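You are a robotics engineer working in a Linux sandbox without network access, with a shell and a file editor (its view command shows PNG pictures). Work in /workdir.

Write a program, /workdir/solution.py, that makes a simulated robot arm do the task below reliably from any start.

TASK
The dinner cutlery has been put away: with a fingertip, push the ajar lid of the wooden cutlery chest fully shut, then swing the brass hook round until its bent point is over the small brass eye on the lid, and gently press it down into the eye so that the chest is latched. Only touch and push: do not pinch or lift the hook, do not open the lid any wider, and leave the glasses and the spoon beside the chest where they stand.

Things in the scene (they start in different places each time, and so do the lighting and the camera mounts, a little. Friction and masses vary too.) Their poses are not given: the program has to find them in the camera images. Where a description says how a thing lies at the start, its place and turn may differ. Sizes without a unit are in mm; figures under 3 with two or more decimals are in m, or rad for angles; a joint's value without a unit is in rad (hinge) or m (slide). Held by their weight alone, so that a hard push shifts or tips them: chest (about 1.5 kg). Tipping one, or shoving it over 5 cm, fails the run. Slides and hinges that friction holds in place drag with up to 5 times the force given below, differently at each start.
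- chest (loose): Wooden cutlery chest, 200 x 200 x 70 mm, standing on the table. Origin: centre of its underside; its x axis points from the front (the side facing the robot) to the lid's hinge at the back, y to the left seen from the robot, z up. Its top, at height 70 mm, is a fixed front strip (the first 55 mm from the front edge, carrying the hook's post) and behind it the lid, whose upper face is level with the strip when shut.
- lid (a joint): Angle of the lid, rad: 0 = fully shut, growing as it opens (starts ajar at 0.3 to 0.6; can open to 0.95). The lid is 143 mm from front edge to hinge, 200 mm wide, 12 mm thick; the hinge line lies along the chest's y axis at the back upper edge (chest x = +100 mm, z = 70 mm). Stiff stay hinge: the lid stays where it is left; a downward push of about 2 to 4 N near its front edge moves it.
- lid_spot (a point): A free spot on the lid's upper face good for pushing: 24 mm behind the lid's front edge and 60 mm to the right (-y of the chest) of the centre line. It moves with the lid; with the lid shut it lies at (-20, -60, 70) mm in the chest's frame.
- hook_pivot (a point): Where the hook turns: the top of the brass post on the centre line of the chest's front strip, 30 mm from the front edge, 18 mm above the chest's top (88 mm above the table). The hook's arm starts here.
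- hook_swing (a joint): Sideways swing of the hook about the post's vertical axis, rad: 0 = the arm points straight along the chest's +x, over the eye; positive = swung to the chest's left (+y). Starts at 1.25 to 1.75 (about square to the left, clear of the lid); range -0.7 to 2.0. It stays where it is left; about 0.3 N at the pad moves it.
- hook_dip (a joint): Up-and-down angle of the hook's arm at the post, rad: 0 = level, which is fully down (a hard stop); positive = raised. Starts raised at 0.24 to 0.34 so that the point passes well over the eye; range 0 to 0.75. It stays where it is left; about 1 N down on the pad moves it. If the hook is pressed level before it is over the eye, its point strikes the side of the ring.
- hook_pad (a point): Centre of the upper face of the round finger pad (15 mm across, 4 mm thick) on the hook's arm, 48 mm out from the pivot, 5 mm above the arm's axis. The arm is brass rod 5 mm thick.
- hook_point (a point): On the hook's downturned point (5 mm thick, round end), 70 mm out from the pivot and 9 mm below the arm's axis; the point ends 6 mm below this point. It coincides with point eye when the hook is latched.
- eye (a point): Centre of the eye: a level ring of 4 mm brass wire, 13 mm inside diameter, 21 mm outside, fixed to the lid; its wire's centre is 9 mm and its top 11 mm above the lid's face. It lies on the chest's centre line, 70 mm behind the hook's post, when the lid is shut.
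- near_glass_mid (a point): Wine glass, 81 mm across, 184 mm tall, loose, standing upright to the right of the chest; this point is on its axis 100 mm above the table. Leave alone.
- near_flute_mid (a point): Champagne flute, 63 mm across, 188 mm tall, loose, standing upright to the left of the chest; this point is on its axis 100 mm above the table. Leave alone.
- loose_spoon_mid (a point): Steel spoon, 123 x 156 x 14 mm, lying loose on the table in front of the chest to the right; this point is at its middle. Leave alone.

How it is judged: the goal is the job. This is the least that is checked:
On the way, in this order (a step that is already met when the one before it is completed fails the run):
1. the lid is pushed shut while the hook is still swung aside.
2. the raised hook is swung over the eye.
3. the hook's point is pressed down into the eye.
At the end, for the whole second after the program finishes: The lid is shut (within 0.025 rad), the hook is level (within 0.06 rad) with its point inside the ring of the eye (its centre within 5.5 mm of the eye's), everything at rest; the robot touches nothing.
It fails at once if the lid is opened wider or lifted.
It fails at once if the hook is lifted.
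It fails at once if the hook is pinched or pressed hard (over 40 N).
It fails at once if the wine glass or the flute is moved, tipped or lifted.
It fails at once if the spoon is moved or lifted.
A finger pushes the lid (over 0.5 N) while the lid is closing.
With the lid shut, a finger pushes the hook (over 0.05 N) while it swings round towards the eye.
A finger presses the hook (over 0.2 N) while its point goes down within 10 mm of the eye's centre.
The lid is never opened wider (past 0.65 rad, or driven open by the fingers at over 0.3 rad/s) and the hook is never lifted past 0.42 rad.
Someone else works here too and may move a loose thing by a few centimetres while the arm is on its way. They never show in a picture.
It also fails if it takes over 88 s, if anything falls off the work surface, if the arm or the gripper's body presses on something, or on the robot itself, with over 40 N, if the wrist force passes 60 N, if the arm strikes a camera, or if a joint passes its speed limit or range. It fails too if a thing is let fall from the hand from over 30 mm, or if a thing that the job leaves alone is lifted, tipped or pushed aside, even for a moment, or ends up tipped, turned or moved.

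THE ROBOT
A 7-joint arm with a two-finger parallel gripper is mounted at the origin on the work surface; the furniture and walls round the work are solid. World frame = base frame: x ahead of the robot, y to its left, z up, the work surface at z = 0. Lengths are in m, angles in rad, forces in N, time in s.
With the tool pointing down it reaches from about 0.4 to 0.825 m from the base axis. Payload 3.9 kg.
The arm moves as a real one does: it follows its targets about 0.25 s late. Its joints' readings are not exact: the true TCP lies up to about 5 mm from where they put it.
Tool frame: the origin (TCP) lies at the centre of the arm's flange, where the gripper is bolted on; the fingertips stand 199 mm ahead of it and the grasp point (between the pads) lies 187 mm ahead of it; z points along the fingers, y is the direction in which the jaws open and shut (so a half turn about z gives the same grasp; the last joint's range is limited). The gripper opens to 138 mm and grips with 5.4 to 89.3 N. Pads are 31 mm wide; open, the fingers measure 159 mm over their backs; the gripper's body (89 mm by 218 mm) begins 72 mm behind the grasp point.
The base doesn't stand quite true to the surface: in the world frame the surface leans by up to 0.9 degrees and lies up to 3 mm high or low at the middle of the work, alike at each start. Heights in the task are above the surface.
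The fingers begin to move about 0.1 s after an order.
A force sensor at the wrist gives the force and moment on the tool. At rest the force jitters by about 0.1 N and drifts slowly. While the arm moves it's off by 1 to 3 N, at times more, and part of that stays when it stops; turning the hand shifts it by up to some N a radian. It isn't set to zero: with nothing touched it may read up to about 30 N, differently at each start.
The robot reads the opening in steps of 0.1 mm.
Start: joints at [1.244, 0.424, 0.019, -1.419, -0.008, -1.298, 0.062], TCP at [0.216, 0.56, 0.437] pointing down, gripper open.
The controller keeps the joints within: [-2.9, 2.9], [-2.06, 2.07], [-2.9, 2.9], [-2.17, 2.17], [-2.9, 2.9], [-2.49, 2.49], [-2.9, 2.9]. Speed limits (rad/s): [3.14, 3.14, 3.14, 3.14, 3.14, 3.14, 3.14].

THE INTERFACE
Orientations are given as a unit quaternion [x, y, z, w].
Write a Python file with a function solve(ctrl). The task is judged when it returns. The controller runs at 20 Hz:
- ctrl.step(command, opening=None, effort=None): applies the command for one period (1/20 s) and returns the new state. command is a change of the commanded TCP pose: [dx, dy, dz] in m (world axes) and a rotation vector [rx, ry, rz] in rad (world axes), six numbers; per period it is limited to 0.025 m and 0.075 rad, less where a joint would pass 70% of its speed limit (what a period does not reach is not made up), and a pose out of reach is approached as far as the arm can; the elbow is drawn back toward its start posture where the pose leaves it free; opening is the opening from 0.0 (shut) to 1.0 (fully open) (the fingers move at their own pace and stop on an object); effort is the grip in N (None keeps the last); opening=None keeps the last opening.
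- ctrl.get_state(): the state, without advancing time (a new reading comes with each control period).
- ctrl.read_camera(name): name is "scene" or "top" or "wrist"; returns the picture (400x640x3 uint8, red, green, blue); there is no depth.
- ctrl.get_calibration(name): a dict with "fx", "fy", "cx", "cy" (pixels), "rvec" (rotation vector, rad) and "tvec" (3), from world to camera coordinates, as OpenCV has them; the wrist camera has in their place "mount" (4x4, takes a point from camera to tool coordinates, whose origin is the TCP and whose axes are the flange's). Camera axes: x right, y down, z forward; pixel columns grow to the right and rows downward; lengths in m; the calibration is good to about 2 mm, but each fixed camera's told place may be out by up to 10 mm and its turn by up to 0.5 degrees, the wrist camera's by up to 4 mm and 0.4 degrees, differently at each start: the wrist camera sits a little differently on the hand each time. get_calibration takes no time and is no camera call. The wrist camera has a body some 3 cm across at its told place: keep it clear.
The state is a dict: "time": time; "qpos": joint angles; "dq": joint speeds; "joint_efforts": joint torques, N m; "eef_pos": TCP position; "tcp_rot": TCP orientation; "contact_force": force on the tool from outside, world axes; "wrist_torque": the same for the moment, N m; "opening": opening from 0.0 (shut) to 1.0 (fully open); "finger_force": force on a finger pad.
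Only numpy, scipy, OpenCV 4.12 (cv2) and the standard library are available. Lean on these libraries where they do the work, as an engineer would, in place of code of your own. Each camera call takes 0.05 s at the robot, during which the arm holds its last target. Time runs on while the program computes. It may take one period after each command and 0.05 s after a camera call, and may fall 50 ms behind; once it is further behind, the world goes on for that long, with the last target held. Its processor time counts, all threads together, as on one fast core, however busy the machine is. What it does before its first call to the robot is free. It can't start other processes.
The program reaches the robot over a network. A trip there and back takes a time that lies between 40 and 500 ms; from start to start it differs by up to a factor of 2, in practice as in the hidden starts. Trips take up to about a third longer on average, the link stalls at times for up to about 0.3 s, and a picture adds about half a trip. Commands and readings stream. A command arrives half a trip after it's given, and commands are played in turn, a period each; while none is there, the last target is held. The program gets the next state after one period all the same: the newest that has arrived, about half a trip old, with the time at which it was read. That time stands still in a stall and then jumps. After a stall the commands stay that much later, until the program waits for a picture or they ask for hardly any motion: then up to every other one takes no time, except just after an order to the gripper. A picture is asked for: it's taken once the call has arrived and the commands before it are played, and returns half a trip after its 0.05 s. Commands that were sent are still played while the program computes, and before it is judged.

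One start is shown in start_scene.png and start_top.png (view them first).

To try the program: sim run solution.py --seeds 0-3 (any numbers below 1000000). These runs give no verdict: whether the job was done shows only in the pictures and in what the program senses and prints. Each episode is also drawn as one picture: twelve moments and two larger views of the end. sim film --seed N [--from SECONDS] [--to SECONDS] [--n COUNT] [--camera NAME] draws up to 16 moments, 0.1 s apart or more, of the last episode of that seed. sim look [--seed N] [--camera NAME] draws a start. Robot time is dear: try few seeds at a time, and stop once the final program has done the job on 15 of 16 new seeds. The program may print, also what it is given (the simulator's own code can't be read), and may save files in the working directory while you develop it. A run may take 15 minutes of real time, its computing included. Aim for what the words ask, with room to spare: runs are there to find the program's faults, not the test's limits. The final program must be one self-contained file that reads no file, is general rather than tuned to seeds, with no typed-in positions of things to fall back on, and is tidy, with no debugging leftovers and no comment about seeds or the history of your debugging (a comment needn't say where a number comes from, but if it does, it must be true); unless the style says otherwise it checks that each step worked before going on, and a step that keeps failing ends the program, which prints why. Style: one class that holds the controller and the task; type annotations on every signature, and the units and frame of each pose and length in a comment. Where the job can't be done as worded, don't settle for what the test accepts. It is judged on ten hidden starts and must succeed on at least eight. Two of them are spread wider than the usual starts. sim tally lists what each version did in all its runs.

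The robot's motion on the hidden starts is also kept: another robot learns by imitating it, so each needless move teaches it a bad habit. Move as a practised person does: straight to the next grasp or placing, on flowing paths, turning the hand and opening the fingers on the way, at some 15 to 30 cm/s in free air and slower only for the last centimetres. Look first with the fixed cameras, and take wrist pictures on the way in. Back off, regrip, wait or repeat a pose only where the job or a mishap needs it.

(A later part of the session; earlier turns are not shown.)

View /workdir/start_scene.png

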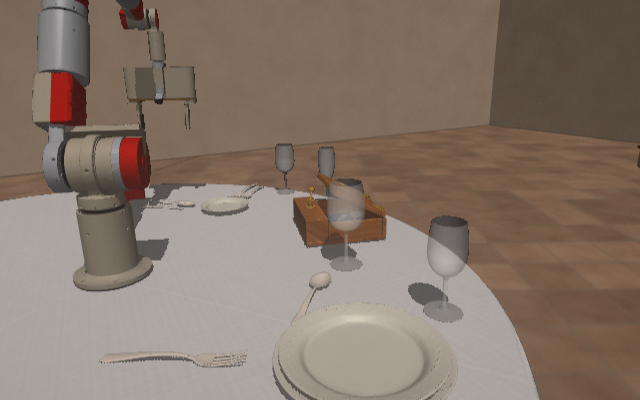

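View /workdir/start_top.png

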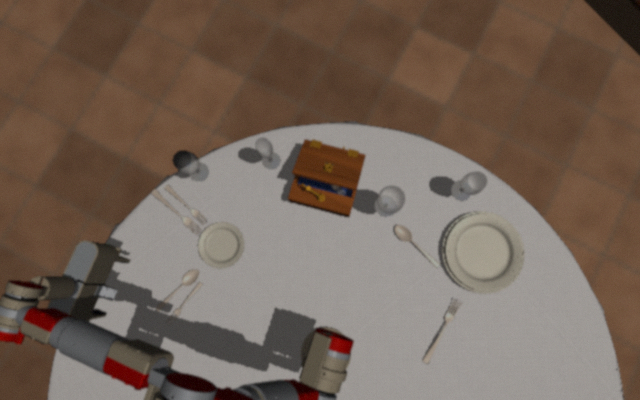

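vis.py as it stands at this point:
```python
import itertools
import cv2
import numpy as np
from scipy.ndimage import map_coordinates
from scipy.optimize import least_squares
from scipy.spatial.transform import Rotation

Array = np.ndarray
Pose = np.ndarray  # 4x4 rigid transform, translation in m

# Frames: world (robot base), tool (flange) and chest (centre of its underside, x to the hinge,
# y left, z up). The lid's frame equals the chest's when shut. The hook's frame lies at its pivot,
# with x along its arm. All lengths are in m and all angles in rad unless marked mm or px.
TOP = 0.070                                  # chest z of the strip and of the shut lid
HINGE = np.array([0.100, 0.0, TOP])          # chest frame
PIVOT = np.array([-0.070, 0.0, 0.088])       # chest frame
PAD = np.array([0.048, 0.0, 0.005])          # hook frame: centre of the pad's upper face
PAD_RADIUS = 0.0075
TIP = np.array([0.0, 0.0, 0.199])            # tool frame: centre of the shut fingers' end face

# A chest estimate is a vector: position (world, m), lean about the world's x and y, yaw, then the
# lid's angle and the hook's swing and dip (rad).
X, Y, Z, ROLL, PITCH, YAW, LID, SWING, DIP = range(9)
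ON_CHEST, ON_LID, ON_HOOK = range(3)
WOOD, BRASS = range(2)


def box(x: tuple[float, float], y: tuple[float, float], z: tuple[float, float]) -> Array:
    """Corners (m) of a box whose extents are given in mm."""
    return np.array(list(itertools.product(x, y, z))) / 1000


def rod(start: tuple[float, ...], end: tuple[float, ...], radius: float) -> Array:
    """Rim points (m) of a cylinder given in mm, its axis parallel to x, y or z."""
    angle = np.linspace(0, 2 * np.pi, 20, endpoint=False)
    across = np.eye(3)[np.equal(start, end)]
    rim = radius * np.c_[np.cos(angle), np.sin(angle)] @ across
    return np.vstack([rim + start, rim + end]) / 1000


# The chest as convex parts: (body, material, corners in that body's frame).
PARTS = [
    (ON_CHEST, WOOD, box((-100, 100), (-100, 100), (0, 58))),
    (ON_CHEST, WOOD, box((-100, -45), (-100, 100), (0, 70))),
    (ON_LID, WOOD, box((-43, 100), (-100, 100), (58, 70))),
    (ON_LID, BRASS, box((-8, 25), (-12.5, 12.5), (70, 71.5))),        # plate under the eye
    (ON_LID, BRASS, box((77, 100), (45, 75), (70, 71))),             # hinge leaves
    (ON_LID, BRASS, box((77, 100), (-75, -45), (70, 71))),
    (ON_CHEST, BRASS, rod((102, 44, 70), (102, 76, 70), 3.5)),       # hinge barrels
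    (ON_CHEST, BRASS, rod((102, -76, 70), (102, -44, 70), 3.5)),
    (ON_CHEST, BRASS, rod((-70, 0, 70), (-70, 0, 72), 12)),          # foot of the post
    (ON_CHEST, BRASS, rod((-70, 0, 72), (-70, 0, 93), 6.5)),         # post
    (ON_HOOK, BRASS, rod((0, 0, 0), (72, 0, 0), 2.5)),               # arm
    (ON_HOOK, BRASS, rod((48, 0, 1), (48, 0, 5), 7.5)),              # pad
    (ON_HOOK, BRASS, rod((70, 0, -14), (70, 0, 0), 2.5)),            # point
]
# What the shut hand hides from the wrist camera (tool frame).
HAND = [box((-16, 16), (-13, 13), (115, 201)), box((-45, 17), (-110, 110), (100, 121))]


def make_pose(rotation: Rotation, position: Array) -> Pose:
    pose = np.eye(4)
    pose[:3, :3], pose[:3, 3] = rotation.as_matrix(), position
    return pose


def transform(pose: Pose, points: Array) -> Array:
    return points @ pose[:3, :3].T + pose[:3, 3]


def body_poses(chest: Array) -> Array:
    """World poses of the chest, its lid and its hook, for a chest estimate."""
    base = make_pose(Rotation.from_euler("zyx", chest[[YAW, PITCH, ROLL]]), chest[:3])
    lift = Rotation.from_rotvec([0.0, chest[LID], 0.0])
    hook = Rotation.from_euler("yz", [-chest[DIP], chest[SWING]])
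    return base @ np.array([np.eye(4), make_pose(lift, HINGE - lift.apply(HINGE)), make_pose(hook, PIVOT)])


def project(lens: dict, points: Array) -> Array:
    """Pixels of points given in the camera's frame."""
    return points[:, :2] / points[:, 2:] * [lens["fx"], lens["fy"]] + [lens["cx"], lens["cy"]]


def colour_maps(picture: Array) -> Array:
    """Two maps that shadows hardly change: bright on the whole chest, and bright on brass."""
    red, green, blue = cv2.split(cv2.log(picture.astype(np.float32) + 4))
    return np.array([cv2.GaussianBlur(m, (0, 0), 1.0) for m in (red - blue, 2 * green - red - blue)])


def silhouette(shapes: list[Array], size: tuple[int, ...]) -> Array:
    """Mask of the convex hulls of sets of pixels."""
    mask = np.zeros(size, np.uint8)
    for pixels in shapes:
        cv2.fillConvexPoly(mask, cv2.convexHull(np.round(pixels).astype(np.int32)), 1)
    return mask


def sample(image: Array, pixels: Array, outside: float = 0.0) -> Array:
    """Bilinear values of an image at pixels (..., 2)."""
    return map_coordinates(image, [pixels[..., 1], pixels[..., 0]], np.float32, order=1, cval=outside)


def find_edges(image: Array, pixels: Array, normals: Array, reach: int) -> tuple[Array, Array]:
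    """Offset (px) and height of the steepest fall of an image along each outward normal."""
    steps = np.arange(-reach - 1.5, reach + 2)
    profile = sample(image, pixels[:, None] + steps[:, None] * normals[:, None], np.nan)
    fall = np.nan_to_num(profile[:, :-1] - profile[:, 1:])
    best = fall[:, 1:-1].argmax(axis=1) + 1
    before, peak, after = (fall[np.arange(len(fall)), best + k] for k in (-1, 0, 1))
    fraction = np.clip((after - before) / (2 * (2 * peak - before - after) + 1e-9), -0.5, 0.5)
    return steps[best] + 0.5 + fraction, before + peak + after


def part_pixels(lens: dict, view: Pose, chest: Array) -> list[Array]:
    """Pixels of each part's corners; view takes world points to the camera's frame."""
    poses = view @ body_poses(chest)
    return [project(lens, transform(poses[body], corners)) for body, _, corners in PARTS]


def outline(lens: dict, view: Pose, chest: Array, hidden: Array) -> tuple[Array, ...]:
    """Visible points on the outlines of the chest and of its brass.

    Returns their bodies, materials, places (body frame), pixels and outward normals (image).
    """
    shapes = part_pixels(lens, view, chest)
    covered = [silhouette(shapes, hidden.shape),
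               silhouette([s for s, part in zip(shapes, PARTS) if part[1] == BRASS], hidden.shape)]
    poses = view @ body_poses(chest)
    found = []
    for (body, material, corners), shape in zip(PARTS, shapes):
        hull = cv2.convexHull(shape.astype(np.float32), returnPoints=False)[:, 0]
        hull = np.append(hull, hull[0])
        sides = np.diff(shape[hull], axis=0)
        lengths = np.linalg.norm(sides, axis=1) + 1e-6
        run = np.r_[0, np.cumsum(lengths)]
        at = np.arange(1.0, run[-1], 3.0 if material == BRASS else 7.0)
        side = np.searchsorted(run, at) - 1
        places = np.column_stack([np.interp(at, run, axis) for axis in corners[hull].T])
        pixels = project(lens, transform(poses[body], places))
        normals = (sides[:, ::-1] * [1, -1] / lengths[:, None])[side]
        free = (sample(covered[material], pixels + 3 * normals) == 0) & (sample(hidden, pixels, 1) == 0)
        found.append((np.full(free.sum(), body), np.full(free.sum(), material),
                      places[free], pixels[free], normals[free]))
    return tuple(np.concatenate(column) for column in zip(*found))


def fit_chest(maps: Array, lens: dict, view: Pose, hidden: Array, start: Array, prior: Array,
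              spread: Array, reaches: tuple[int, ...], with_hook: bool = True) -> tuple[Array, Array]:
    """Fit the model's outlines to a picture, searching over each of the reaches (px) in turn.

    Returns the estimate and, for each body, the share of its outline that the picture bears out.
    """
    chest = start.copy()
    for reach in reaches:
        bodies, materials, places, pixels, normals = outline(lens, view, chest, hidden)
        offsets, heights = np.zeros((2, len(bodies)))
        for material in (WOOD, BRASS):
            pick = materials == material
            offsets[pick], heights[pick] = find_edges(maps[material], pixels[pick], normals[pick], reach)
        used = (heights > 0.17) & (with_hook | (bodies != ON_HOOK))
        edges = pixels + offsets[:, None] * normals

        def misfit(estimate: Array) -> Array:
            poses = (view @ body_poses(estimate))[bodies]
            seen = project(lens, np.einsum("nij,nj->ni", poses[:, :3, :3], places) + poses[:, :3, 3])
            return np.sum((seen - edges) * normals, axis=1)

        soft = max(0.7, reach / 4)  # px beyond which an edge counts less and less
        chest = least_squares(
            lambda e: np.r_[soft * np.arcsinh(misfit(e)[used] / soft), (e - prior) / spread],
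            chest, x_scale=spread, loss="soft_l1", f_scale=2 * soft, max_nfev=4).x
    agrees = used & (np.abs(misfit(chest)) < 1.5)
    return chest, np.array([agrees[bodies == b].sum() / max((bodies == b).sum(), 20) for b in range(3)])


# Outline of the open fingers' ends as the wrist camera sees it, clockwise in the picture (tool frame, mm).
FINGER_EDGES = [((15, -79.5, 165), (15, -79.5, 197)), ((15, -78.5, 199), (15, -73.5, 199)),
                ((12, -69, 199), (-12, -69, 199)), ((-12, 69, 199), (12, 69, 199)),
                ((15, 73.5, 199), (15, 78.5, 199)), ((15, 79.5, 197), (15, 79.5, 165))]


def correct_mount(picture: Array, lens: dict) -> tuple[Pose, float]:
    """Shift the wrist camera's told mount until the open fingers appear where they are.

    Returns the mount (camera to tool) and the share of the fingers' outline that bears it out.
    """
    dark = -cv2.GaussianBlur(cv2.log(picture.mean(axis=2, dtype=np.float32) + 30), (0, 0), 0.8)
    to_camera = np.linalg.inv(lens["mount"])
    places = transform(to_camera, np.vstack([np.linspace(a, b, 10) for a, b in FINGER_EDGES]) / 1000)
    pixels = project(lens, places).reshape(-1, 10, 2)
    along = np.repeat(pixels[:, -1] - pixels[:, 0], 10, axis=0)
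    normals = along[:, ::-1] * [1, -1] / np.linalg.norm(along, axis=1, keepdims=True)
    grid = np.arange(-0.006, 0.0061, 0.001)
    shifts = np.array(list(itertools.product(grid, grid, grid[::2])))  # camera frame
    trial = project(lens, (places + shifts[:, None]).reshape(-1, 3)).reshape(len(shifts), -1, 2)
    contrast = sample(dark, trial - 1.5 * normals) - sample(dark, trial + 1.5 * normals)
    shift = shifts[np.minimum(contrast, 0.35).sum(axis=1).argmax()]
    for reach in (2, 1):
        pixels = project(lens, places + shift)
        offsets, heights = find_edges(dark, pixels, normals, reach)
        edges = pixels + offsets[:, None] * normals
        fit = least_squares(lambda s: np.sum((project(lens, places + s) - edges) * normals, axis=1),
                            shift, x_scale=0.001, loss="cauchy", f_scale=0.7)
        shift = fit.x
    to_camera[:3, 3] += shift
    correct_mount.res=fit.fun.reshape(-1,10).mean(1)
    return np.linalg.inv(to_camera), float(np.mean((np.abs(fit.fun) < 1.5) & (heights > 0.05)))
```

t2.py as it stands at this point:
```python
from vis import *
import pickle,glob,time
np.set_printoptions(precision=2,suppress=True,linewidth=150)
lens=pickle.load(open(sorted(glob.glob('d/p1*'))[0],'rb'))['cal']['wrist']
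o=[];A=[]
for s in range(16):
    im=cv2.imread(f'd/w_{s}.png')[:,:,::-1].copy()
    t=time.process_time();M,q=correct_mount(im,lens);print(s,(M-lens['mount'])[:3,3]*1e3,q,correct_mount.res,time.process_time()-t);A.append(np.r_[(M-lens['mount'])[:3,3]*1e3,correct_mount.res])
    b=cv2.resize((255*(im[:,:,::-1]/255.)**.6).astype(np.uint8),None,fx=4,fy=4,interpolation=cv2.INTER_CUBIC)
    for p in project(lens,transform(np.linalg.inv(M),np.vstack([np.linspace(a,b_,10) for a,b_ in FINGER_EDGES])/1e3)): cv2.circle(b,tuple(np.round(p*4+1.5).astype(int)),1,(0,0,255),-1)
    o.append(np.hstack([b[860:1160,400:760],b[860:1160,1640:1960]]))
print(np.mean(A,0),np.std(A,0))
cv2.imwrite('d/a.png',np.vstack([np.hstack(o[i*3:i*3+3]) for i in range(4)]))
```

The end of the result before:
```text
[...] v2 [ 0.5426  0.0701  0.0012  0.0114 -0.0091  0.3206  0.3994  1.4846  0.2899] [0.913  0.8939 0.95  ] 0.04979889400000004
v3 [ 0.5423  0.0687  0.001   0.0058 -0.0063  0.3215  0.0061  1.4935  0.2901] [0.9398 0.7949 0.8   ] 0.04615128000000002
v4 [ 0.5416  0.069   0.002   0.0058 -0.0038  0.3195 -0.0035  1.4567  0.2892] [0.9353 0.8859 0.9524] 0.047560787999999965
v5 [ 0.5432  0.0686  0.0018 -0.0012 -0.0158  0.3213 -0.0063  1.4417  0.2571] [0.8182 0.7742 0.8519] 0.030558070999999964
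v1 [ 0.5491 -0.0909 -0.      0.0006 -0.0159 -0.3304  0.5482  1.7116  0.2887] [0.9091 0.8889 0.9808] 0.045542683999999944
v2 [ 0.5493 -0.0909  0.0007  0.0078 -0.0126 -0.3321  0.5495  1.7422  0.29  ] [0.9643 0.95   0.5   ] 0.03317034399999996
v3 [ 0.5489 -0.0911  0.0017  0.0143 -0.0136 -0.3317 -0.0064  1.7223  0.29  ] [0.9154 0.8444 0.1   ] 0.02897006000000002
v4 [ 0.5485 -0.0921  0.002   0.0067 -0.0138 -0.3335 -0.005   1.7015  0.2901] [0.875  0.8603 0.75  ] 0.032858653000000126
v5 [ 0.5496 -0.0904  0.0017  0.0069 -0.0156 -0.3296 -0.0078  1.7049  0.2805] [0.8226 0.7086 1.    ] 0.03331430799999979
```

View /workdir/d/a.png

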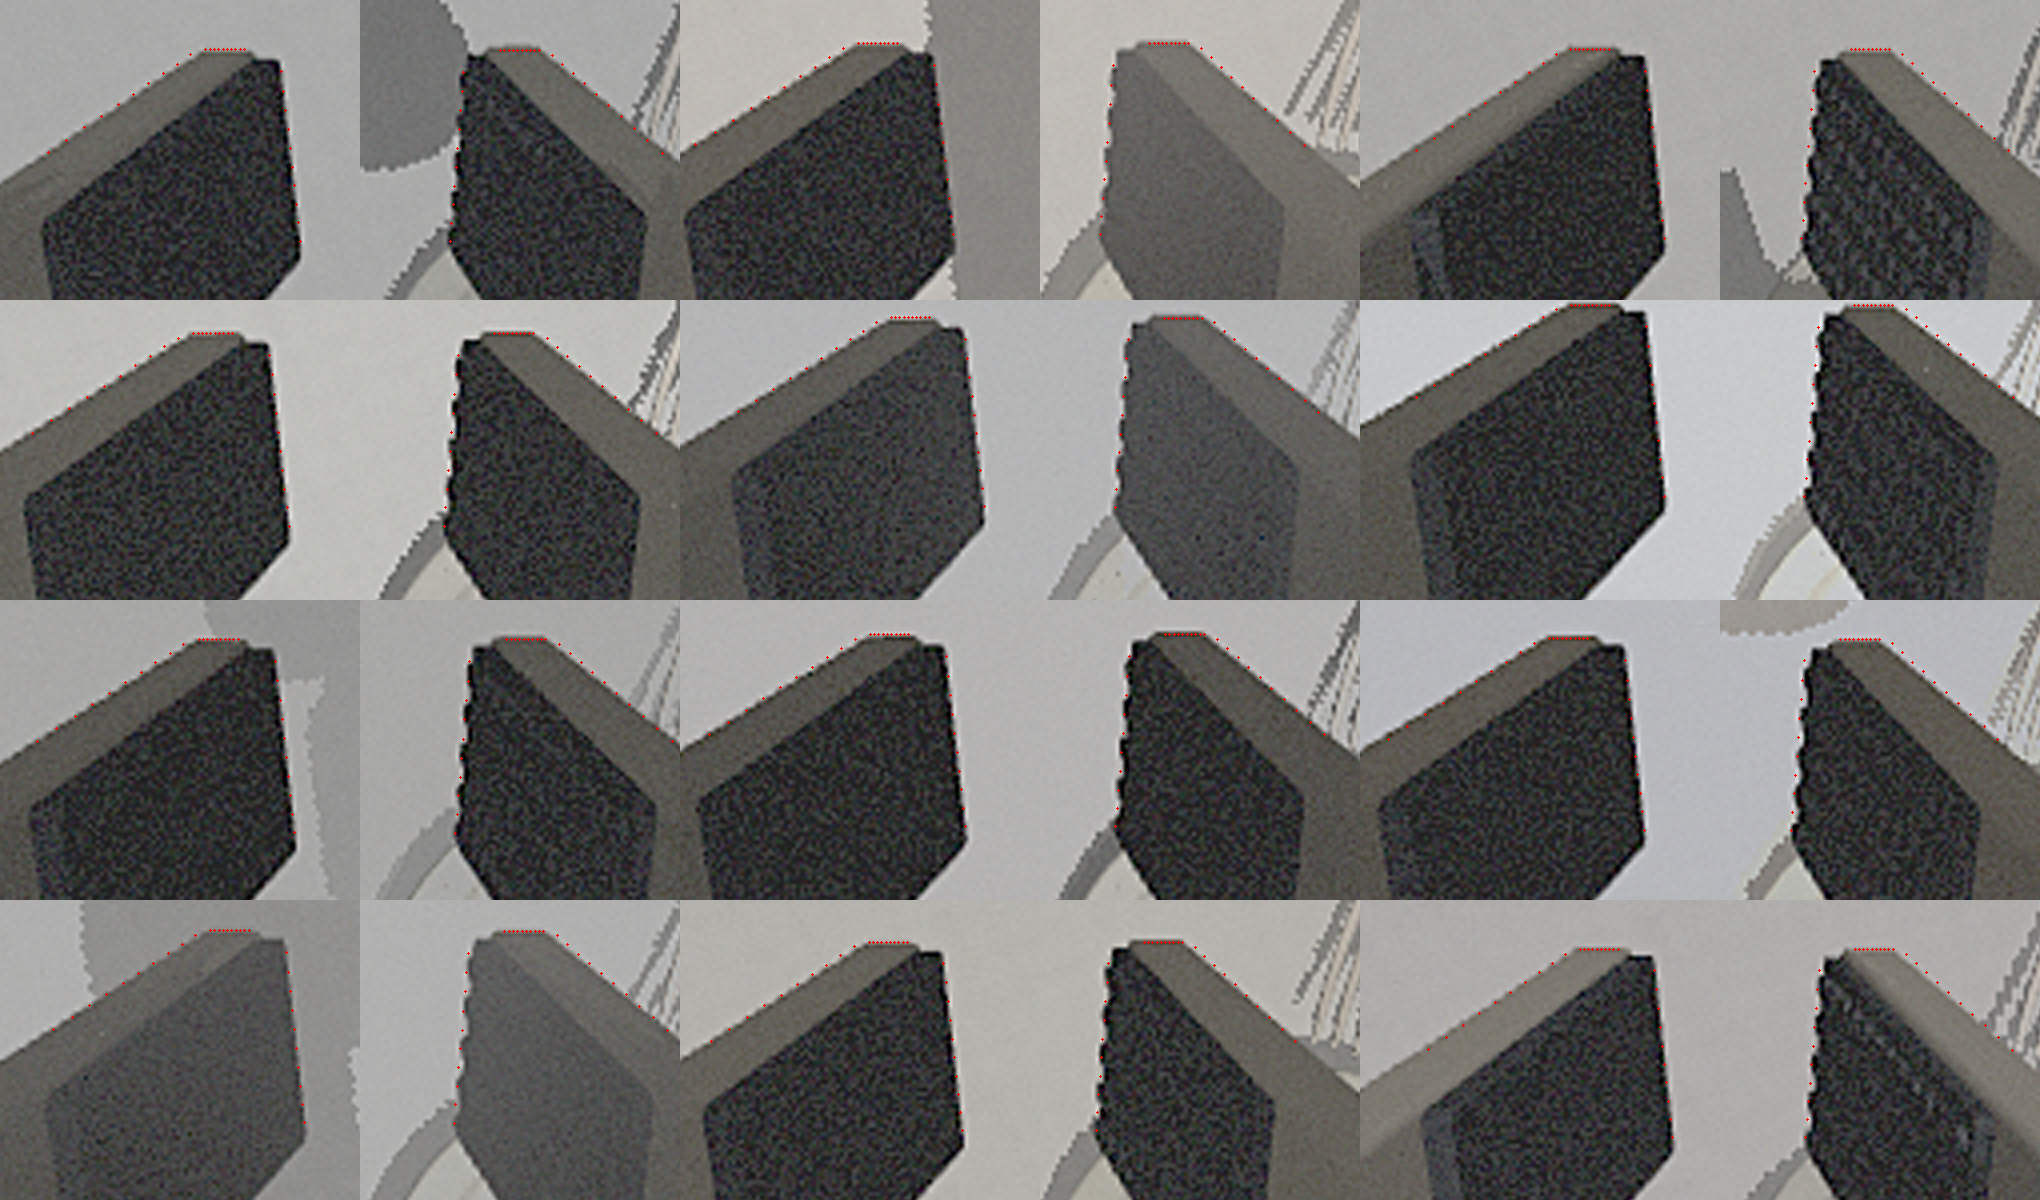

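```bash
cd /workdir; cat > solution.py <<'E'
"""Shut the cutlery chest's lid and latch its hook, pushing with the shut fingers.

The top camera finds the chest roughly. From then on a model of the chest is fitted to wrist
pictures, which gives its pose and the angles of lid and hook. Both downward pushes end by feel.

Frames: world (robot base), tool (flange) and chest (centre of its underside, x to the hinge,
y left, z up). The lid's frame equals the chest's when shut. The hook's frame lies at its pivot,
with x along its arm. Lengths are in m and angles in rad unless marked mm or px.
"""
import itertools
from typing import Any

import cv2
import numpy as np
from scipy.ndimage import map_coordinates
from scipy.optimize import least_squares
from scipy.signal import convolve, windows
from scipy.spatial.transform import Rotation

Array = np.ndarray
Pose = np.ndarray  # 4x4 rigid transform, translation in m

PERIOD = 0.05                                # s
START_TCP = np.array([0.216, 0.560, 0.437])  # m, world: the robot's commanded start
TIP = np.array([0.0, 0.0, 0.199])            # m, tool frame: centre of the shut fingers' end face
TIP_HALF = np.array([0.0107, 0.0155])        # m: half size of that face along the chest's x and y
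# The hand works with its long side along the chest's x, which keeps it clear of the glasses, and
# with its camera to the right, from where the fingers do not hide the hook (tool to chest frame).
HAND_TURN = Rotation.from_matrix([[0, -1, 0], [-1, 0, 0], [0, 0, -1]])

TOP = 0.070                                  # m, chest z of the strip and of the shut lid
HINGE = np.array([0.100, 0.0, TOP])          # m, chest frame
PIVOT = np.array([-0.070, 0.0, 0.088])       # m, chest frame
PAD = np.array([0.048, 0.0, 0.005])          # m, hook frame: centre of the pad's upper face
PAD_RADIUS = 0.0075                          # m

# Places of the fingertip (m, chest frame).
CHEST_VIEW = np.array([0.005, -0.005, 0.215])   # higher than the glasses
HOOK_VIEW = np.array([-0.102, 0.058, 0.132])    # over the start of the swing
EYE_VIEW = np.array([-0.024, 0.034, 0.124])     # beside and above the raised pad
LATCH_VIEW = np.array([-0.024, 0.040, 0.160])
LID_RADIUS, LID_Y = 0.119, -0.055            # m: where the lid is pushed, from the hinge and chest y
SWING_RADIUS, SWING_Z = 0.046, 0.087         # m: the pushing corner's radius about the post, chest z

LID_TOLERANCE = 0.025                        # rad
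AIM_TOLERANCE = 0.04                         # rad of swing; the point clears the ring within 0.057
FORCE_LIMIT = 32.0                           # N: more than the stiffest hinge needs
ATTEMPTS = 4

# A chest estimate is a vector: position (m, world), lean about the world's x and y, yaw, then the
# lid's angle and the hook's swing and dip (rad).
X, Y, Z, ROLL, PITCH, YAW, LID, SWING, DIP = range(9)
SPREAD = np.array([0.02, 0.02, 0.01, 0.005, 0.005, 0.1, 0.1, 0.2, 0.03])  # of a guess before a fit
ON_CHEST, ON_LID, ON_HOOK = range(3)
WOOD, BRASS = range(2)


def box(x: tuple[float, float], y: tuple[float, float], z: tuple[float, float]) -> Array:
    """Corners (m) of a box whose extents are given in mm."""
    return np.array(list(itertools.product(x, y, z))) / 1000


def rod(start: tuple[float, ...], end: tuple[float, ...], radius: float) -> Array:
    """Rim points (m) of a cylinder given in mm, its axis parallel to x, y or z."""
    angle = np.linspace(0, 2 * np.pi, 20, endpoint=False)
    rim = radius * np.c_[np.cos(angle), np.sin(angle)] @ np.eye(3)[np.equal(start, end)]
    return np.vstack([rim + start, rim + end]) / 1000


# The chest as convex parts: (body, material, corners in that body's frame).
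PARTS = [
    (ON_CHEST, WOOD, box((-100, 100), (-100, 100), (0, 58))),
    (ON_CHEST, WOOD, box((-100, -45), (-100, 100), (0, 70))),
    (ON_LID, WOOD, box((-43, 100), (-100, 100), (58, 70))),
    (ON_LID, BRASS, box((-8, 25), (-12.5, 12.5), (70, 71.5))),       # plate under the eye
    (ON_LID, BRASS, box((77, 100), (45, 75), (70, 71))),             # hinge leaves
    (ON_LID, BRASS, box((77, 100), (-75, -45), (70, 71))),
    (ON_CHEST, BRASS, rod((-70, 0, 70), (-70, 0, 72), 12)),          # foot of the post
    (ON_CHEST, BRASS, rod((-70, 0, 72), (-70, 0, 93), 6.5)),         # post
    (ON_CHEST, BRASS, rod((102, 44, 70), (102, 76, 70), 3.5)),       # hinge barrels
    (ON_CHEST, BRASS, rod((102, -76, 70), (102, -44, 70), 3.5)),
    (ON_HOOK, BRASS, rod((0, 0, 0), (72, 0, 0), 2.5)),               # arm
    (ON_HOOK, BRASS, rod((48, 0, 1), (48, 0, 5), 7.5)),              # pad
    (ON_HOOK, BRASS, rod((70, 0, -14), (70, 0, 0), 2.5)),            # point
]
LANDMARKS = PARTS[3:7]
# What the shut hand hides from the wrist camera (tool frame).
HAND = [box((-17, 17), (-14, 14), (115, 201)), box((-45, 17), (-110, 110), (100, 120))]
# Outline of the open fingers' ends, clockwise in the wrist picture (mm, tool frame).
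FINGER_EDGES = [((15, -79.5, 165), (15, -79.5, 197)), ((15, -78.5, 199), (15, -73.5, 199)),
                ((12, -69, 199), (-12, -69, 199)), ((-12, 69, 199), (12, 69, 199)),
                ((15, 73.5, 199), (15, 78.5, 199)), ((15, 79.5, 197), (15, 79.5, 165))]


# ---------------------------------------------------------------------------------- geometry

def make_pose(rotation: Rotation, position: Array) -> Pose:
    """Pose from a rotation and a position (m)."""
    pose = np.eye(4)
    pose[:3, :3], pose[:3, 3] = rotation.as_matrix(), position
    return pose


def transform(pose: Pose, points: Array) -> Array:
    """Points (..., 3; m) taken through a pose."""
    return points @ pose[:3, :3].T + pose[:3, 3]


def body_poses(chest: Array) -> Array:
    """World poses of the chest, its lid and its hook, for a chest estimate."""
    base = make_pose(Rotation.from_euler("zyx", chest[[YAW, PITCH, ROLL]]), chest[:3])
    lift = Rotation.from_rotvec([0.0, chest[LID], 0.0])
    hook = Rotation.from_euler("yz", [-chest[DIP], chest[SWING]])
    return base @ np.array([np.eye(4), make_pose(lift, HINGE - lift.apply(HINGE)), make_pose(hook, PIVOT)])


def tip_on_lid(angle: float) -> Array:
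    """Fingertip (m, chest frame) whose front edge rests on the lid at this angle."""
    return HINGE + [TIP_HALF[0] - LID_RADIUS * np.cos(angle), LID_Y, LID_RADIUS * np.sin(angle)]


def tip_beside_pad(swing: float, side: float) -> Array:
    """Fingertip (m, chest frame) whose corner meets the pad's left (side 1) or right (-1) rim."""
    corner = PIVOT + Rotation.from_euler("z", swing).apply([SWING_RADIUS, side * PAD_RADIUS, 0.0])
    return np.array([corner[0] - TIP_HALF[0], corner[1] + side * TIP_HALF[1], SWING_Z])


def flowing_path(points: Array, speeds: Array, blend: float) -> Array:
    """A place per period along a polyline (m), each leg at its speed (m/s), eased over blend (s)."""
    times = np.r_[0, np.cumsum(np.linalg.norm(np.diff(points, axis=0), axis=1) / speeds)]
    window = windows.hann(round(blend / PERIOD) + 2)[1:-1]
    ticks = np.arange(2 - len(window), np.ceil(times[-1] / PERIOD) + len(window)) * PERIOD
    sharp = np.column_stack([np.interp(ticks, times, axis) for axis in points.T])
    return convolve(sharp, window[:, None] / window.sum(), "valid", "direct")


# ------------------------------------------------------------------------------------ vision

def project(lens: dict, points: Array) -> Array:
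    """Pixels of points (..., 3; m, camera frame)."""
    return points[..., :2] / points[..., 2:] * [lens["fx"], lens["fy"]] + [lens["cx"], lens["cy"]]


def sample(image: Array, pixels: Array, outside: float = 0.0) -> Array:
    """Bilinear values of an image at pixels (..., 2)."""
    return map_coordinates(image, [pixels[..., 1], pixels[..., 0]], np.float32, order=1, cval=outside)


def colour_maps(picture: Array) -> Array:
    """Two maps that shadows hardly change: bright on the whole chest, and bright on brass."""
    red, green, blue = cv2.split(cv2.log(picture.astype(np.float32) + 4))
    return np.array([cv2.GaussianBlur(m, (0, 0), 1.0) for m in (red - blue, 2 * green - red - blue)])


def silhouette(shapes: list[Array], size: tuple[int, ...]) -> Array:
    """Mask of the convex hulls of sets of pixels."""
    mask = np.zeros(size, np.uint8)
    for pixels in shapes:
        cv2.fillConvexPoly(mask, cv2.convexHull(np.round(pixels).astype(np.int32)), 1)
    return mask


def find_edges(image: Array, pixels: Array, normals: Array, reach: int) -> tuple[Array, Array]:
    """Offset (px) and height of the steepest fall of an image along each outward normal."""
    steps = np.arange(-reach - 1.5, reach + 2)
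    profile = sample(image, pixels[:, None] + steps[:, None] * normals[:, None], np.nan)
    fall = np.nan_to_num(profile[:, :-1] - profile[:, 1:])
    best = fall[:, 1:-1].argmax(axis=1) + 1
    before, peak, after = (fall[np.arange(len(fall)), best + k] for k in (-1, 0, 1))
    fraction = np.clip((after - before) / (2 * (2 * peak - before - after) + 1e-9), -0.5, 0.5)
    return steps[best] + 0.5 + fraction, before + peak + after


def chest_from_above(picture: Array, lens: dict) -> Array | None:
    """Rough chest estimate from the top camera: a patch of wood and blue lining of the right size."""
    warmth, yellowness = colour_maps(picture)
    warmth -= np.median(warmth[picture.min(axis=2) > np.percentile(picture.min(axis=2), 80)])
    to_world = Rotation.from_rotvec(lens["rvec"]).inv()
    eye = -to_world.apply(lens["tvec"])  # m, world
    best, least = None, 0.06             # m: summed error of the patch's two sides
    for level in np.arange(0.6, 1.4, 0.1):
        mask = (((warmth > level) & (yellowness > -0.5)) | (warmth < -0.4)).astype(np.uint8)
        mask = cv2.morphologyEx(mask, cv2.MORPH_CLOSE, np.ones((7, 7), np.uint8))
        mask = cv2.morphologyEx(mask, cv2.MORPH_OPEN, np.ones((9, 9), np.uint8))
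        for contour in cv2.findContours(mask, cv2.RETR_EXTERNAL, cv2.CHAIN_APPROX_SIMPLE)[0]:
            flat = (contour[:, 0] - [lens["cx"], lens["cy"]]) / [lens["fx"], lens["fy"]]
            rays = to_world.apply(np.c_[flat, np.ones(len(flat))])
            rim = (eye + rays * (TOP - eye[2]) / rays[:, 2:])[:, :2].astype(np.float32)  # m, world
            centre, sides, degrees = cv2.minAreaRect(rim)
            error = np.abs(np.subtract(sides, 0.2)).sum() + 0.2 - cv2.contourArea(rim) / (max(sides) + 1e-6)
            brass = yellowness[silhouette([contour[:, 0]], mask.shape) > 0] > 0.25
            if error < least and brass.mean() > 0.01:
                yaw = np.radians((degrees + 45) % 90 - 45)
                best, least = np.array([*centre, 0, 0, 0, yaw, 0.45, 1.5, 0.29]), error
    return best


def correct_mount(picture: Array, lens: dict) -> tuple[Pose, float]:
    """Shift the wrist camera's told mount until the open fingers appear where they are.

    Returns the mount (camera to tool) and the share of the fingers' outline that bears it out.
    """
    dark = -cv2.GaussianBlur(cv2.log(picture.mean(axis=2, dtype=np.float32) + 30), (0, 0), 0.8)
    to_camera = np.linalg.inv(lens["mount"])
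    places = transform(to_camera, np.vstack([np.linspace(a, b, 10) for a, b in FINGER_EDGES]) / 1000)
    pixels = project(lens, places).reshape(-1, 10, 2)
    along = np.repeat(pixels[:, -1] - pixels[:, 0], 10, axis=0)
    normals = along[:, ::-1] * [1, -1] / np.linalg.norm(along, axis=1, keepdims=True)
    grid = np.linspace(-0.008, 0.008, 17)
    shifts = np.array(list(itertools.product(grid, grid, grid[::2])))  # m, camera frame
    trial = project(lens, places + shifts[:, None])
    contrast = sample(dark, trial - 1.5 * normals) - sample(dark, trial + 1.5 * normals)
    shift = shifts[np.minimum(contrast, 0.35).sum(axis=1).argmax()]
    for reach in (2, 1):
        pixels = project(lens, places + shift)
        offsets, heights = find_edges(dark, pixels, normals, reach)
        edges = pixels + offsets[:, None] * normals
        fit = least_squares(lambda s: np.sum((project(lens, places + s) - edges) * normals, axis=1),
                            shift, x_scale=0.001, loss="cauchy", f_scale=0.7)
        shift = fit.x
    to_camera[:3, 3] += shift
    return np.linalg.inv(to_camera), float(np.mean((np.abs(fit.fun) < 1.5) & (heights > 0.05)))


def search_chest(brass: Array, lens: dict, view: Pose, guess: Array) -> Array:
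    """The estimate near a guess that puts the landmarks on most brass; view is world to camera."""
    blobs = cv2.GaussianBlur(np.clip(brass, 0.0, 0.5), (0, 0), 5)
    grid = np.linspace(-0.07, 0.07, 29)
    shifts = np.array(list(itertools.product(grid, grid, [0.0])))  # m, world
    best, most = guess, -np.inf
    for turn, lift in itertools.product(np.linspace(-0.36, 0.36, 13), (-0.1, 0.0, 0.1)):
        trial = guess.copy()
        trial[[YAW, LID]] += turn, lift
        poses = body_poses(trial)
        marks = np.array([transform(poses[body], corners.mean(axis=0)) for body, _, corners in LANDMARKS])
        scores = sample(blobs, project(lens, transform(view, marks + shifts[:, None]))).sum(axis=1)
        scores -= 0.2 * abs(turn) + np.linalg.norm(shifts, axis=1)
        if scores.max() > most:
            trial[:3] += shifts[scores.argmax()]
            best, most = trial, scores.max()
    return best


def search_swing(brass: Array, lens: dict, view: Pose, chest: Array) -> float:
    """The swing (rad) that lays the hook's arm on most brass; view is world to camera."""
    swings = np.arange(-0.7, 2.0, 0.015)
    turns = Rotation.from_euler("yz", np.c_[np.full_like(swings, -chest[DIP]), swings])
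    arms = PIVOT + turns.apply([1.0, 0.0, 0.0])[:, None] * np.linspace(0.016, 0.056, 20)[:, None]
    pixels = project(lens, transform(view @ body_poses(chest)[ON_CHEST], arms))
    return float(swings[sample(brass, pixels).sum(axis=1).argmax()])


def outline(lens: dict, view: Pose, chest: Array, hidden: Array) -> tuple[Array, ...]:
    """Visible points on the outlines of the chest and of its brass; view is world to camera.

    Returns their bodies, materials, places (m, body frame), pixels and outward normals (image).
    """
    poses = view @ body_poses(chest)
    shapes = [project(lens, transform(poses[body], corners)) for body, _, corners in PARTS]
    covered = [silhouette(shapes, hidden.shape),
               silhouette([s for s, part in zip(shapes, PARTS) if part[1] == BRASS], hidden.shape)]
    found = []
    for (body, material, corners), shape in zip(PARTS, shapes):
        hull = cv2.convexHull(shape.astype(np.float32), returnPoints=False)[:, 0]
        hull = np.append(hull, hull[0])
        sides = np.diff(shape[hull], axis=0)
        lengths = np.linalg.norm(sides, axis=1) + 1e-6
        run = np.r_[0, np.cumsum(lengths)]
        at = np.arange(1.0, run[-1], 3.0 if material == BRASS else 7.0)
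        places = np.column_stack([np.interp(at, run, axis) for axis in corners[hull].T])
        pixels = project(lens, transform(poses[body], places))
        normals = (sides[:, ::-1] * [1, -1] / lengths[:, None])[np.searchsorted(run, at) - 1]
        free = (sample(covered[material], pixels + 3 * normals) == 0) & (sample(hidden, pixels, 1) == 0)
        found.append((np.full(free.sum(), body), np.full(free.sum(), material),
                      places[free], pixels[free], normals[free]))
    return tuple(np.concatenate(column) for column in zip(*found))


def fit_outline(maps: Array, lens: dict, view: Pose, hidden: Array, chest: Array, prior: Array,
                reach: int, with_hook: bool) -> tuple[Array, Array]:
    """Move the model's outlines onto the picture's edges within reach (px) of them.

    Returns the new estimate and, for each body, the share of its outline that then agrees.
    """
    bodies, materials, places, pixels, normals = outline(lens, view, chest, hidden)
    offsets, heights = np.zeros((2, len(bodies)))
    for material in (WOOD, BRASS):
        pick = materials == material
        offsets[pick], heights[pick] = find_edges(maps[material], pixels[pick], normals[pick], reach)
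    used = (heights > 0.15) & (with_hook | (bodies != ON_HOOK))
    edges = pixels + offsets[:, None] * normals

    def misfit(estimate: Array) -> Array:
        poses = (view @ body_poses(estimate))[bodies]
        seen = project(lens, np.einsum("nij,nj->ni", poses[:, :3, :3], places) + poses[:, :3, 3])
        return np.sum((seen - edges) * normals, axis=1)

    soft = max(0.7, reach / 4)  # px beyond which an edge counts less and less
    chest = least_squares(lambda e: np.r_[soft * np.arcsinh(misfit(e)[used] / soft), (e - prior) / SPREAD],
                          chest, x_scale=SPREAD, loss="soft_l1", f_scale=2 * soft, max_nfev=4).x
    agrees = used & (np.abs(misfit(chest)) < 1.5)
    return chest, np.array([agrees[bodies == b].sum() / max((bodies == b).sum(), 20) for b in range(3)])


def fit_chest(picture: Array, lens: dict, mount: Pose, tool: Pose, guess: Array) -> tuple[Array, Array]:
    """Chest estimate from a wrist picture taken at a tool pose (world), and each body's agreement."""
    maps = colour_maps(picture)
    view = np.linalg.inv(tool @ mount)
    hidden = silhouette([project(lens, transform(np.linalg.inv(mount), h)) for h in HAND], picture.shape[:2])
    brass = np.where(hidden, np.float32(0), maps[BRASS])
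    chest = search_chest(brass, lens, view, guess)
    for reach in (14, 7, 4):
        chest, _ = fit_outline(maps, lens, view, hidden, chest, guess, reach, with_hook=False)
    prior = guess.copy()
    prior[SWING] = chest[SWING] = search_swing(brass, lens, view, chest)
    for reach in (3, 2):
        chest, agreement = fit_outline(maps, lens, view, hidden, chest, prior, reach, with_hook=True)
    return chest, agreement


# -------------------------------------------------------------------------------------- task

class ChestLatcher:
    """The controller, what is known of the chest, and the steps of the task."""

    def __init__(self, ctrl: Any) -> None:
        self.ctrl = ctrl
        self.state = ctrl.get_state()
        self.lens = ctrl.get_calibration("wrist")
        self.mount = self.lens["mount"]  # camera to tool
        self.chest = np.zeros(9)         # chest estimate
        # The commanded tool orientation and fingertip (m, world). The arm has sagged a little at
        # its first reading, so these start from the stated pose, pointing straight down.
        seen = Rotation.from_quat(self.state["tcp_rot"])
        self.turn = Rotation.align_vectors([0, 0, -1], seen.apply([0, 0, 1]))[0] * seen
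        self.tip = START_TCP + self.turn.apply(TIP)

    def run(self) -> None:
        """Do the whole task; raises RuntimeError if a step keeps failing."""
        self.find_chest()
        self.shut_lid()
        for _ in range(ATTEMPTS):
            self.aim_hook()
            if self.press_hook():
                return
            if self.chest[DIP] < 0.06 and abs(self.chest[SWING]) > 0.12:
                raise RuntimeError("the hook went down beside the eye and may not be lifted")
        raise RuntimeError("the hook's point does not go down into the eye")

    # Sensing

    def tool_pose(self) -> Pose:
        """The tool's pose (world) as last read."""
        return make_pose(Rotation.from_quat(self.state["tcp_rot"]), self.state["eef_pos"])

    def in_chest(self, point: Array) -> Array:
        """A world point in the chest's frame (m)."""
        return transform(np.linalg.inv(body_poses(self.chest)[ON_CHEST]), point)

    def read_tip(self) -> Array:
        """The fingertip (m, chest frame) as last read."""
        return self.in_chest(transform(self.tool_pose(), TIP))

    def look(self, need_hook: bool = True) -> None:
        """Renew the chest estimate from a wrist picture, from higher up if the view is poor."""
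        for _ in range(ATTEMPTS):
            self.hold(0.3)
            picture = self.ctrl.read_camera("wrist")
            self.state = self.ctrl.get_state()
            chest, agreement = fit_chest(picture, self.lens, self.mount, self.tool_pose(), self.chest)
            if min(agreement[ON_CHEST], agreement[ON_LID]) > 0.55:
                self.chest = chest
                if not need_hook or agreement[ON_HOOK] > 0.5:
                    return
            self.glide([(self.in_chest(self.tip) + [0.0, 0.015, 0.035], 0.15)])
        raise RuntimeError("the wrist camera does not make out the chest and its hook")

    # Moving

    def command(self, tip: Array, turn: Rotation) -> None:
        """Send one period's target for the fingertip (m, world) and the tool's orientation."""
        shift = (tip - turn.apply(TIP)) - (self.tip - self.turn.apply(TIP))
        self.state = self.ctrl.step(np.r_[shift, (turn * self.turn.inv()).as_rotvec()], opening=0.0, effort=20.0)
        self.tip, self.turn = tip, turn

    def hold(self, seconds: float) -> None:
        """Keep the target while the arm catches up with it."""
        for _ in range(round(seconds / PERIOD)):
            self.command(self.tip, self.turn)

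    def plan(self, legs: list[tuple[Array, float]], blend: float = 0.3) -> list[tuple[Array, Rotation]]:
        """World targets along legs of (fingertip in m, chest frame; speed in m/s), squaring the hand."""
        pose = body_poses(self.chest)[ON_CHEST]
        places, speeds = map(np.array, zip(*legs))
        path = flowing_path(np.vstack([self.tip, transform(pose, places)]), speeds, blend)
        swivel = (Rotation.from_euler("z", self.chest[YAW]) * HAND_TURN * self.turn.inv()).as_rotvec()
        if swivel[2] > np.pi / 2:  # the last joint has room for a large turn only clockwise
            swivel *= 1 - 2 * np.pi / np.linalg.norm(swivel)
        run = np.cumsum(np.linalg.norm(np.diff(path, axis=0, prepend=[self.tip]), axis=1)) + 1e-9
        return list(zip(path, Rotation.from_rotvec(np.outer(run / run[-1], swivel)) * self.turn))

    def glide(self, legs: list[tuple[Array, float]], blend: float = 0.3) -> None:
        """Move along legs of (fingertip in m, chest frame; speed in m/s)."""
        for tip, turn in self.plan(legs, blend):
            self.command(tip, turn)

    def push_home(self, legs: list[tuple[Array, float]], stop_z: float, limit: float) -> float:
        """Follow legs, then creep down until the force rises above the drag felt on the way.

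        The stop is expected at stop_z (m, chest frame); limit (N) ends the push wherever it is.
        Returns the fingertip's height (m) over stop_z at the end.
        """
        targets = self.plan(legs)
        end, turn = targets[-1]
        targets += [(end - [0.0, 0.0, depth], turn) for depth in np.arange(0.0, 0.012, 0.005 * PERIOD)]
        free = self.state["contact_force"][2]
        drags = []
        for tip, turn in targets:
            self.command(tip, turn)
            force, height = self.state["contact_force"][2] - free, self.read_tip()[2] - stop_z
            if 0.004 < height < 0.012:
                drags.append(force)
            if force > limit or (height < 0.004 and force > np.median(drags or [0.0]) + 4.0):
                break
        return float(height)

    # Steps

    def find_chest(self) -> None:
        """Find the chest from above, go over it while shutting the fingers, and look closely."""
        for _ in range(ATTEMPTS):
            self.mount, agreement = correct_mount(self.ctrl.read_camera("wrist"), self.lens)
            if agreement > 0.6:
                break
        else:
            raise RuntimeError("the wrist camera does not make out the fingers")
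        for _ in range(ATTEMPTS):
            chest = chest_from_above(self.ctrl.read_camera("top"), self.ctrl.get_calibration("top"))
            if chest is not None:
                break
        else:
            raise RuntimeError("the top camera does not make out the chest")
        self.chest = chest
        self.glide([(CHEST_VIEW + [-0.02, 0.14, 0.02], 0.3), (CHEST_VIEW, 0.25)], blend=0.7)
        self.look(need_hook=False)

    def shut_lid(self) -> None:
        """Push the lid down along its arc, then check it from over the hook."""
        for _ in range(ATTEMPTS):
            angles = np.linspace(self.chest[LID] + 0.1, 0.07, 8)
            above = tip_on_lid(angles[0]) + [0.0, 0.0, 0.02]
            above[2] = max(above[2], HOOK_VIEW[2])
            legs = [(above, 0.18), (tip_on_lid(angles[0]), 0.15)]
            legs += [(tip_on_lid(angle), 0.07) for angle in angles[1:]] + [(tip_on_lid(0.008), 0.03)]
            height = self.push_home(legs, TOP, FORCE_LIMIT)
            self.chest[LID] = max(height, 0.0) / LID_RADIUS
            self.glide([(tip_on_lid(0.0) + [-0.005, 0.01, 0.05 + max(height, 0.0)], 0.15), (HOOK_VIEW, 0.2)])
            self.look()
            if self.chest[LID] < LID_TOLERANCE:
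                return
        raise RuntimeError(f"the lid stays open by {self.chest[LID]:.3f} rad")

    def aim_hook(self) -> None:
        """Push the hook round with a corner of the fingertip until its point is over the eye."""
        lead = {1.0: 0.0, -1.0: 0.0}  # rad: how far past the eye to aim, pushing from each side
        for attempt in range(ATTEMPTS + 1):
            swing = self.chest[SWING]
            if abs(swing) < AIM_TOLERANCE:
                return
            if attempt == ATTEMPTS:
                raise RuntimeError(f"the hook stays {swing:.3f} rad off the eye")
            side = float(np.sign(swing))
            start = tip_beside_pad(swing + side * 0.33, side)
            angles = np.linspace(swing + side * 0.33, side * 0.18, 16)
            end = tip_beside_pad(-side * lead[side], side)
            self.glide([(np.r_[start[:2], EYE_VIEW[2]], 0.15), (start, 0.15)]
                       + [(tip_beside_pad(angle, side), 0.08) for angle in angles[1:]] + [(end, 0.03)])
            self.hold(0.3)
            clear = end + [0.0, side * 0.012, 0.0]  # off the pad first, so that rising cannot lift it
            self.glide([(clear, 0.05), (np.r_[clear[:2], EYE_VIEW[2]], 0.15), (EYE_VIEW, 0.15)])
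            self.look()
            lead[side] += float(np.clip(side * self.chest[SWING], -0.1, 0.1))

    def press_hook(self) -> bool:
        """Press the pad down until the hook is level, withdraw, and tell whether it is latched."""
        level = PIVOT + Rotation.from_euler("z", self.chest[SWING]).apply(PAD) + [-0.002, 0.003, 0.0]
        legs = [(np.r_[level[:2], EYE_VIEW[2]], 0.12), (level + [0.0, 0.0, 0.007], 0.04),
                (level + [0.0, 0.0, 0.001], 0.015)]
        height = self.push_home(legs, level[2], 15.0)
        self.chest[DIP] = max(height, 0.0) / PAD[0]
        self.glide([(level + [0.0, 0.0, 0.025], 0.12), (LATCH_VIEW, 0.18)])
        self.look()
        return bool(height < 0.003 and abs(self.chest[SWING]) < 0.075 and self.chest[LID] < LID_TOLERANCE)


def solve(ctrl: Any) -> None:
    """Latch the chest, or print why that could not be done."""
    try:
        ChestLatcher(ctrl).run()
        print("The chest is shut and latched.")
    except RuntimeError as reason:
        print(f"Stopped: {reason}.")
E
cat > devtail.py <<'E'

import pickle as _pk, time as _tm
_solve=solve
def solve(ctrl):
    np.set_printoptions(precision=1,suppress=True,linewidth=170)
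    rec=dict(log=[],fits=[],pics=[],ev=[]);g=globals();C=ChestLatcher
    f0=g['fit_chest'];c0=C.command;p0=C.push_home;m0=g['correct_mount'];a0=g['chest_from_above']
    def fc(pic,lens,mount,tool,guess):
        t=_tm.process_time();r=f0(pic,lens,mount,tool,guess);rec['fits'].append((pic,lens,mount,tool,guess.copy(),r[0].copy(),r[1],len(rec['log'])))
        print('t=%.1f'%ctrl.get_state()['time'],r[0]*1e3,(r[1]*100).round(),'cpu %.2f'%(_tm.process_time()-t));return r
    def cm(p,l):
        r=m0(p,l);rec['pics'].append((p,l));print('mount',(r[0]-l['mount'])[:3,3]*1e3,r[1]);return r
    def ca(p,l):
        r=a0(p,l);rec['pics'].append((p,l));print('top',None if r is None else r[[0,1,5]]*1e3);return r
    def cmd(s,tip,turn):
        c0(s,tip,turn);rec['log'].append((tip,turn.as_quat(),s.state,s.chest.copy()))
    def ph(s,*a):
        h=p0(s,*a);print('  push height %.1f'%(h*1e3));rec['ev'].append((len(rec['log']),h));return h
    g['fit_chest']=fc;C.command=cmd;C.push_home=ph;g['correct_mount']=cm;g['chest_from_above']=ca
    try:_solve(ctrl)
    finally:
        n='d/r_%d.pkl'%(_tm.time_ns()//1000%10**10);_pk.dump(rec,open(n,'wb'));print(n)
E
cat > t3.py <<'E'
from solution import *
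import pickle,glob,time
np.set_printoptions(precision=1,suppress=True,linewidth=150)
for f in sorted(glob.glob('d/p1*')):
    d=pickle.load(open(f,'rb'));lens=d['cal']['wrist']
    t=time.process_time();ch=chest_from_above(d['pics'][0][2],d['cal']['top']);print(ch*1e3,time.process_time()-t)
    M,_=correct_mount(d['pics'][1][2],lens)
    for i in (2,3,5,6,7):
        n,tag,im,s0,s=d['pics'][i]
        g=ch.copy();g[LID]=.45 if i<5 else 0;g[:2]+=np.random.uniform(-.04,.04,2);g[YAW]+=np.random.uniform(-.2,.2)
        t=time.process_time();c,q=fit_chest(im,lens,M,make_pose(Rotation.from_quat(s['tcp_rot']),s['eef_pos']),g);print(tag,c*1e3,q*100,time.process_time()-t)
print(flowing_path(np.array([[0,0,0],[.02,0,0]]),np.array([.1]),.3)[:,0]*1e3)
E
OMP_NUM_THREADS=1 python3 t3.py
```

```text
[ 528.    73.6    0.     0.     0.   311.7  450.  1500.   290. ] 0.05486809800000003
v1 [ 538.3   66.    -2.2    4.8   -7.4  321.9  390.5 1475.6  286. ] [93.1 91.  94.5] 0.11626091000000005
v2 [ 538.7   66.2   -0.5    5.4   -2.   321.   389.1 1491.3  297.1] [90.5 88.9 88.6] 0.10341697300000008
v3 [ 538.6   64.9   -0.8    4.5   -3.5  321.5    3.2 1488.3  290.2] [91.  83.7 96.4] 0.10649848200000012
v4 [ 538.2   64.8    0.1    1.3   -1.9  318.2  -17.8 1471.2  289. ] [90.5 87.4 96.6] 0.11276375899999991
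v5 [ 539.6   64.9   -0.3    0.1  -14.3  321.1   -6.1 1445.3  259.9] [83.2 75.8 88.8] 0.097249892
[ 547.7  -98.     0.     0.     0.  -356.9  450.  1500.   290. ] 0.04242350999999989
v1 [ 547.1  -93.5   -2.6    1.6  -11.4 -330.3  542.3 1715.6  288.1] [ 90.9  89.1 100. ] 0.06807233000000013
v2 [ 547.4  -93.5   -2.1    4.8   -9.  -331.5  543.8 1737.5  289.7] [95.8 83.3 95.8] 0.10736763900000001
v3 [ 546.9  -93.6   -2.4    6.3   -6.2 -331.9    9.2 1744.7  289.7] [94.  70.9 85. ] 0.09282442199999985
v4 [ 546.8  -94.9   -0.9    4.2  -13.8 -334.3   -4.7 1705.3  243.9] [85.8 85.1 96.7] 0.09136299200000009
v5 [ 547.8  -93.5   -1.1    2.1  -13.6 -332.1  -11.3 1708.5  278.4] [ 81.5  84.5 100. ] 0.10809029900000011
[ 0.3  1.4  3.9  7.8 12.2 16.1 18.6 19.7 20. ]
```

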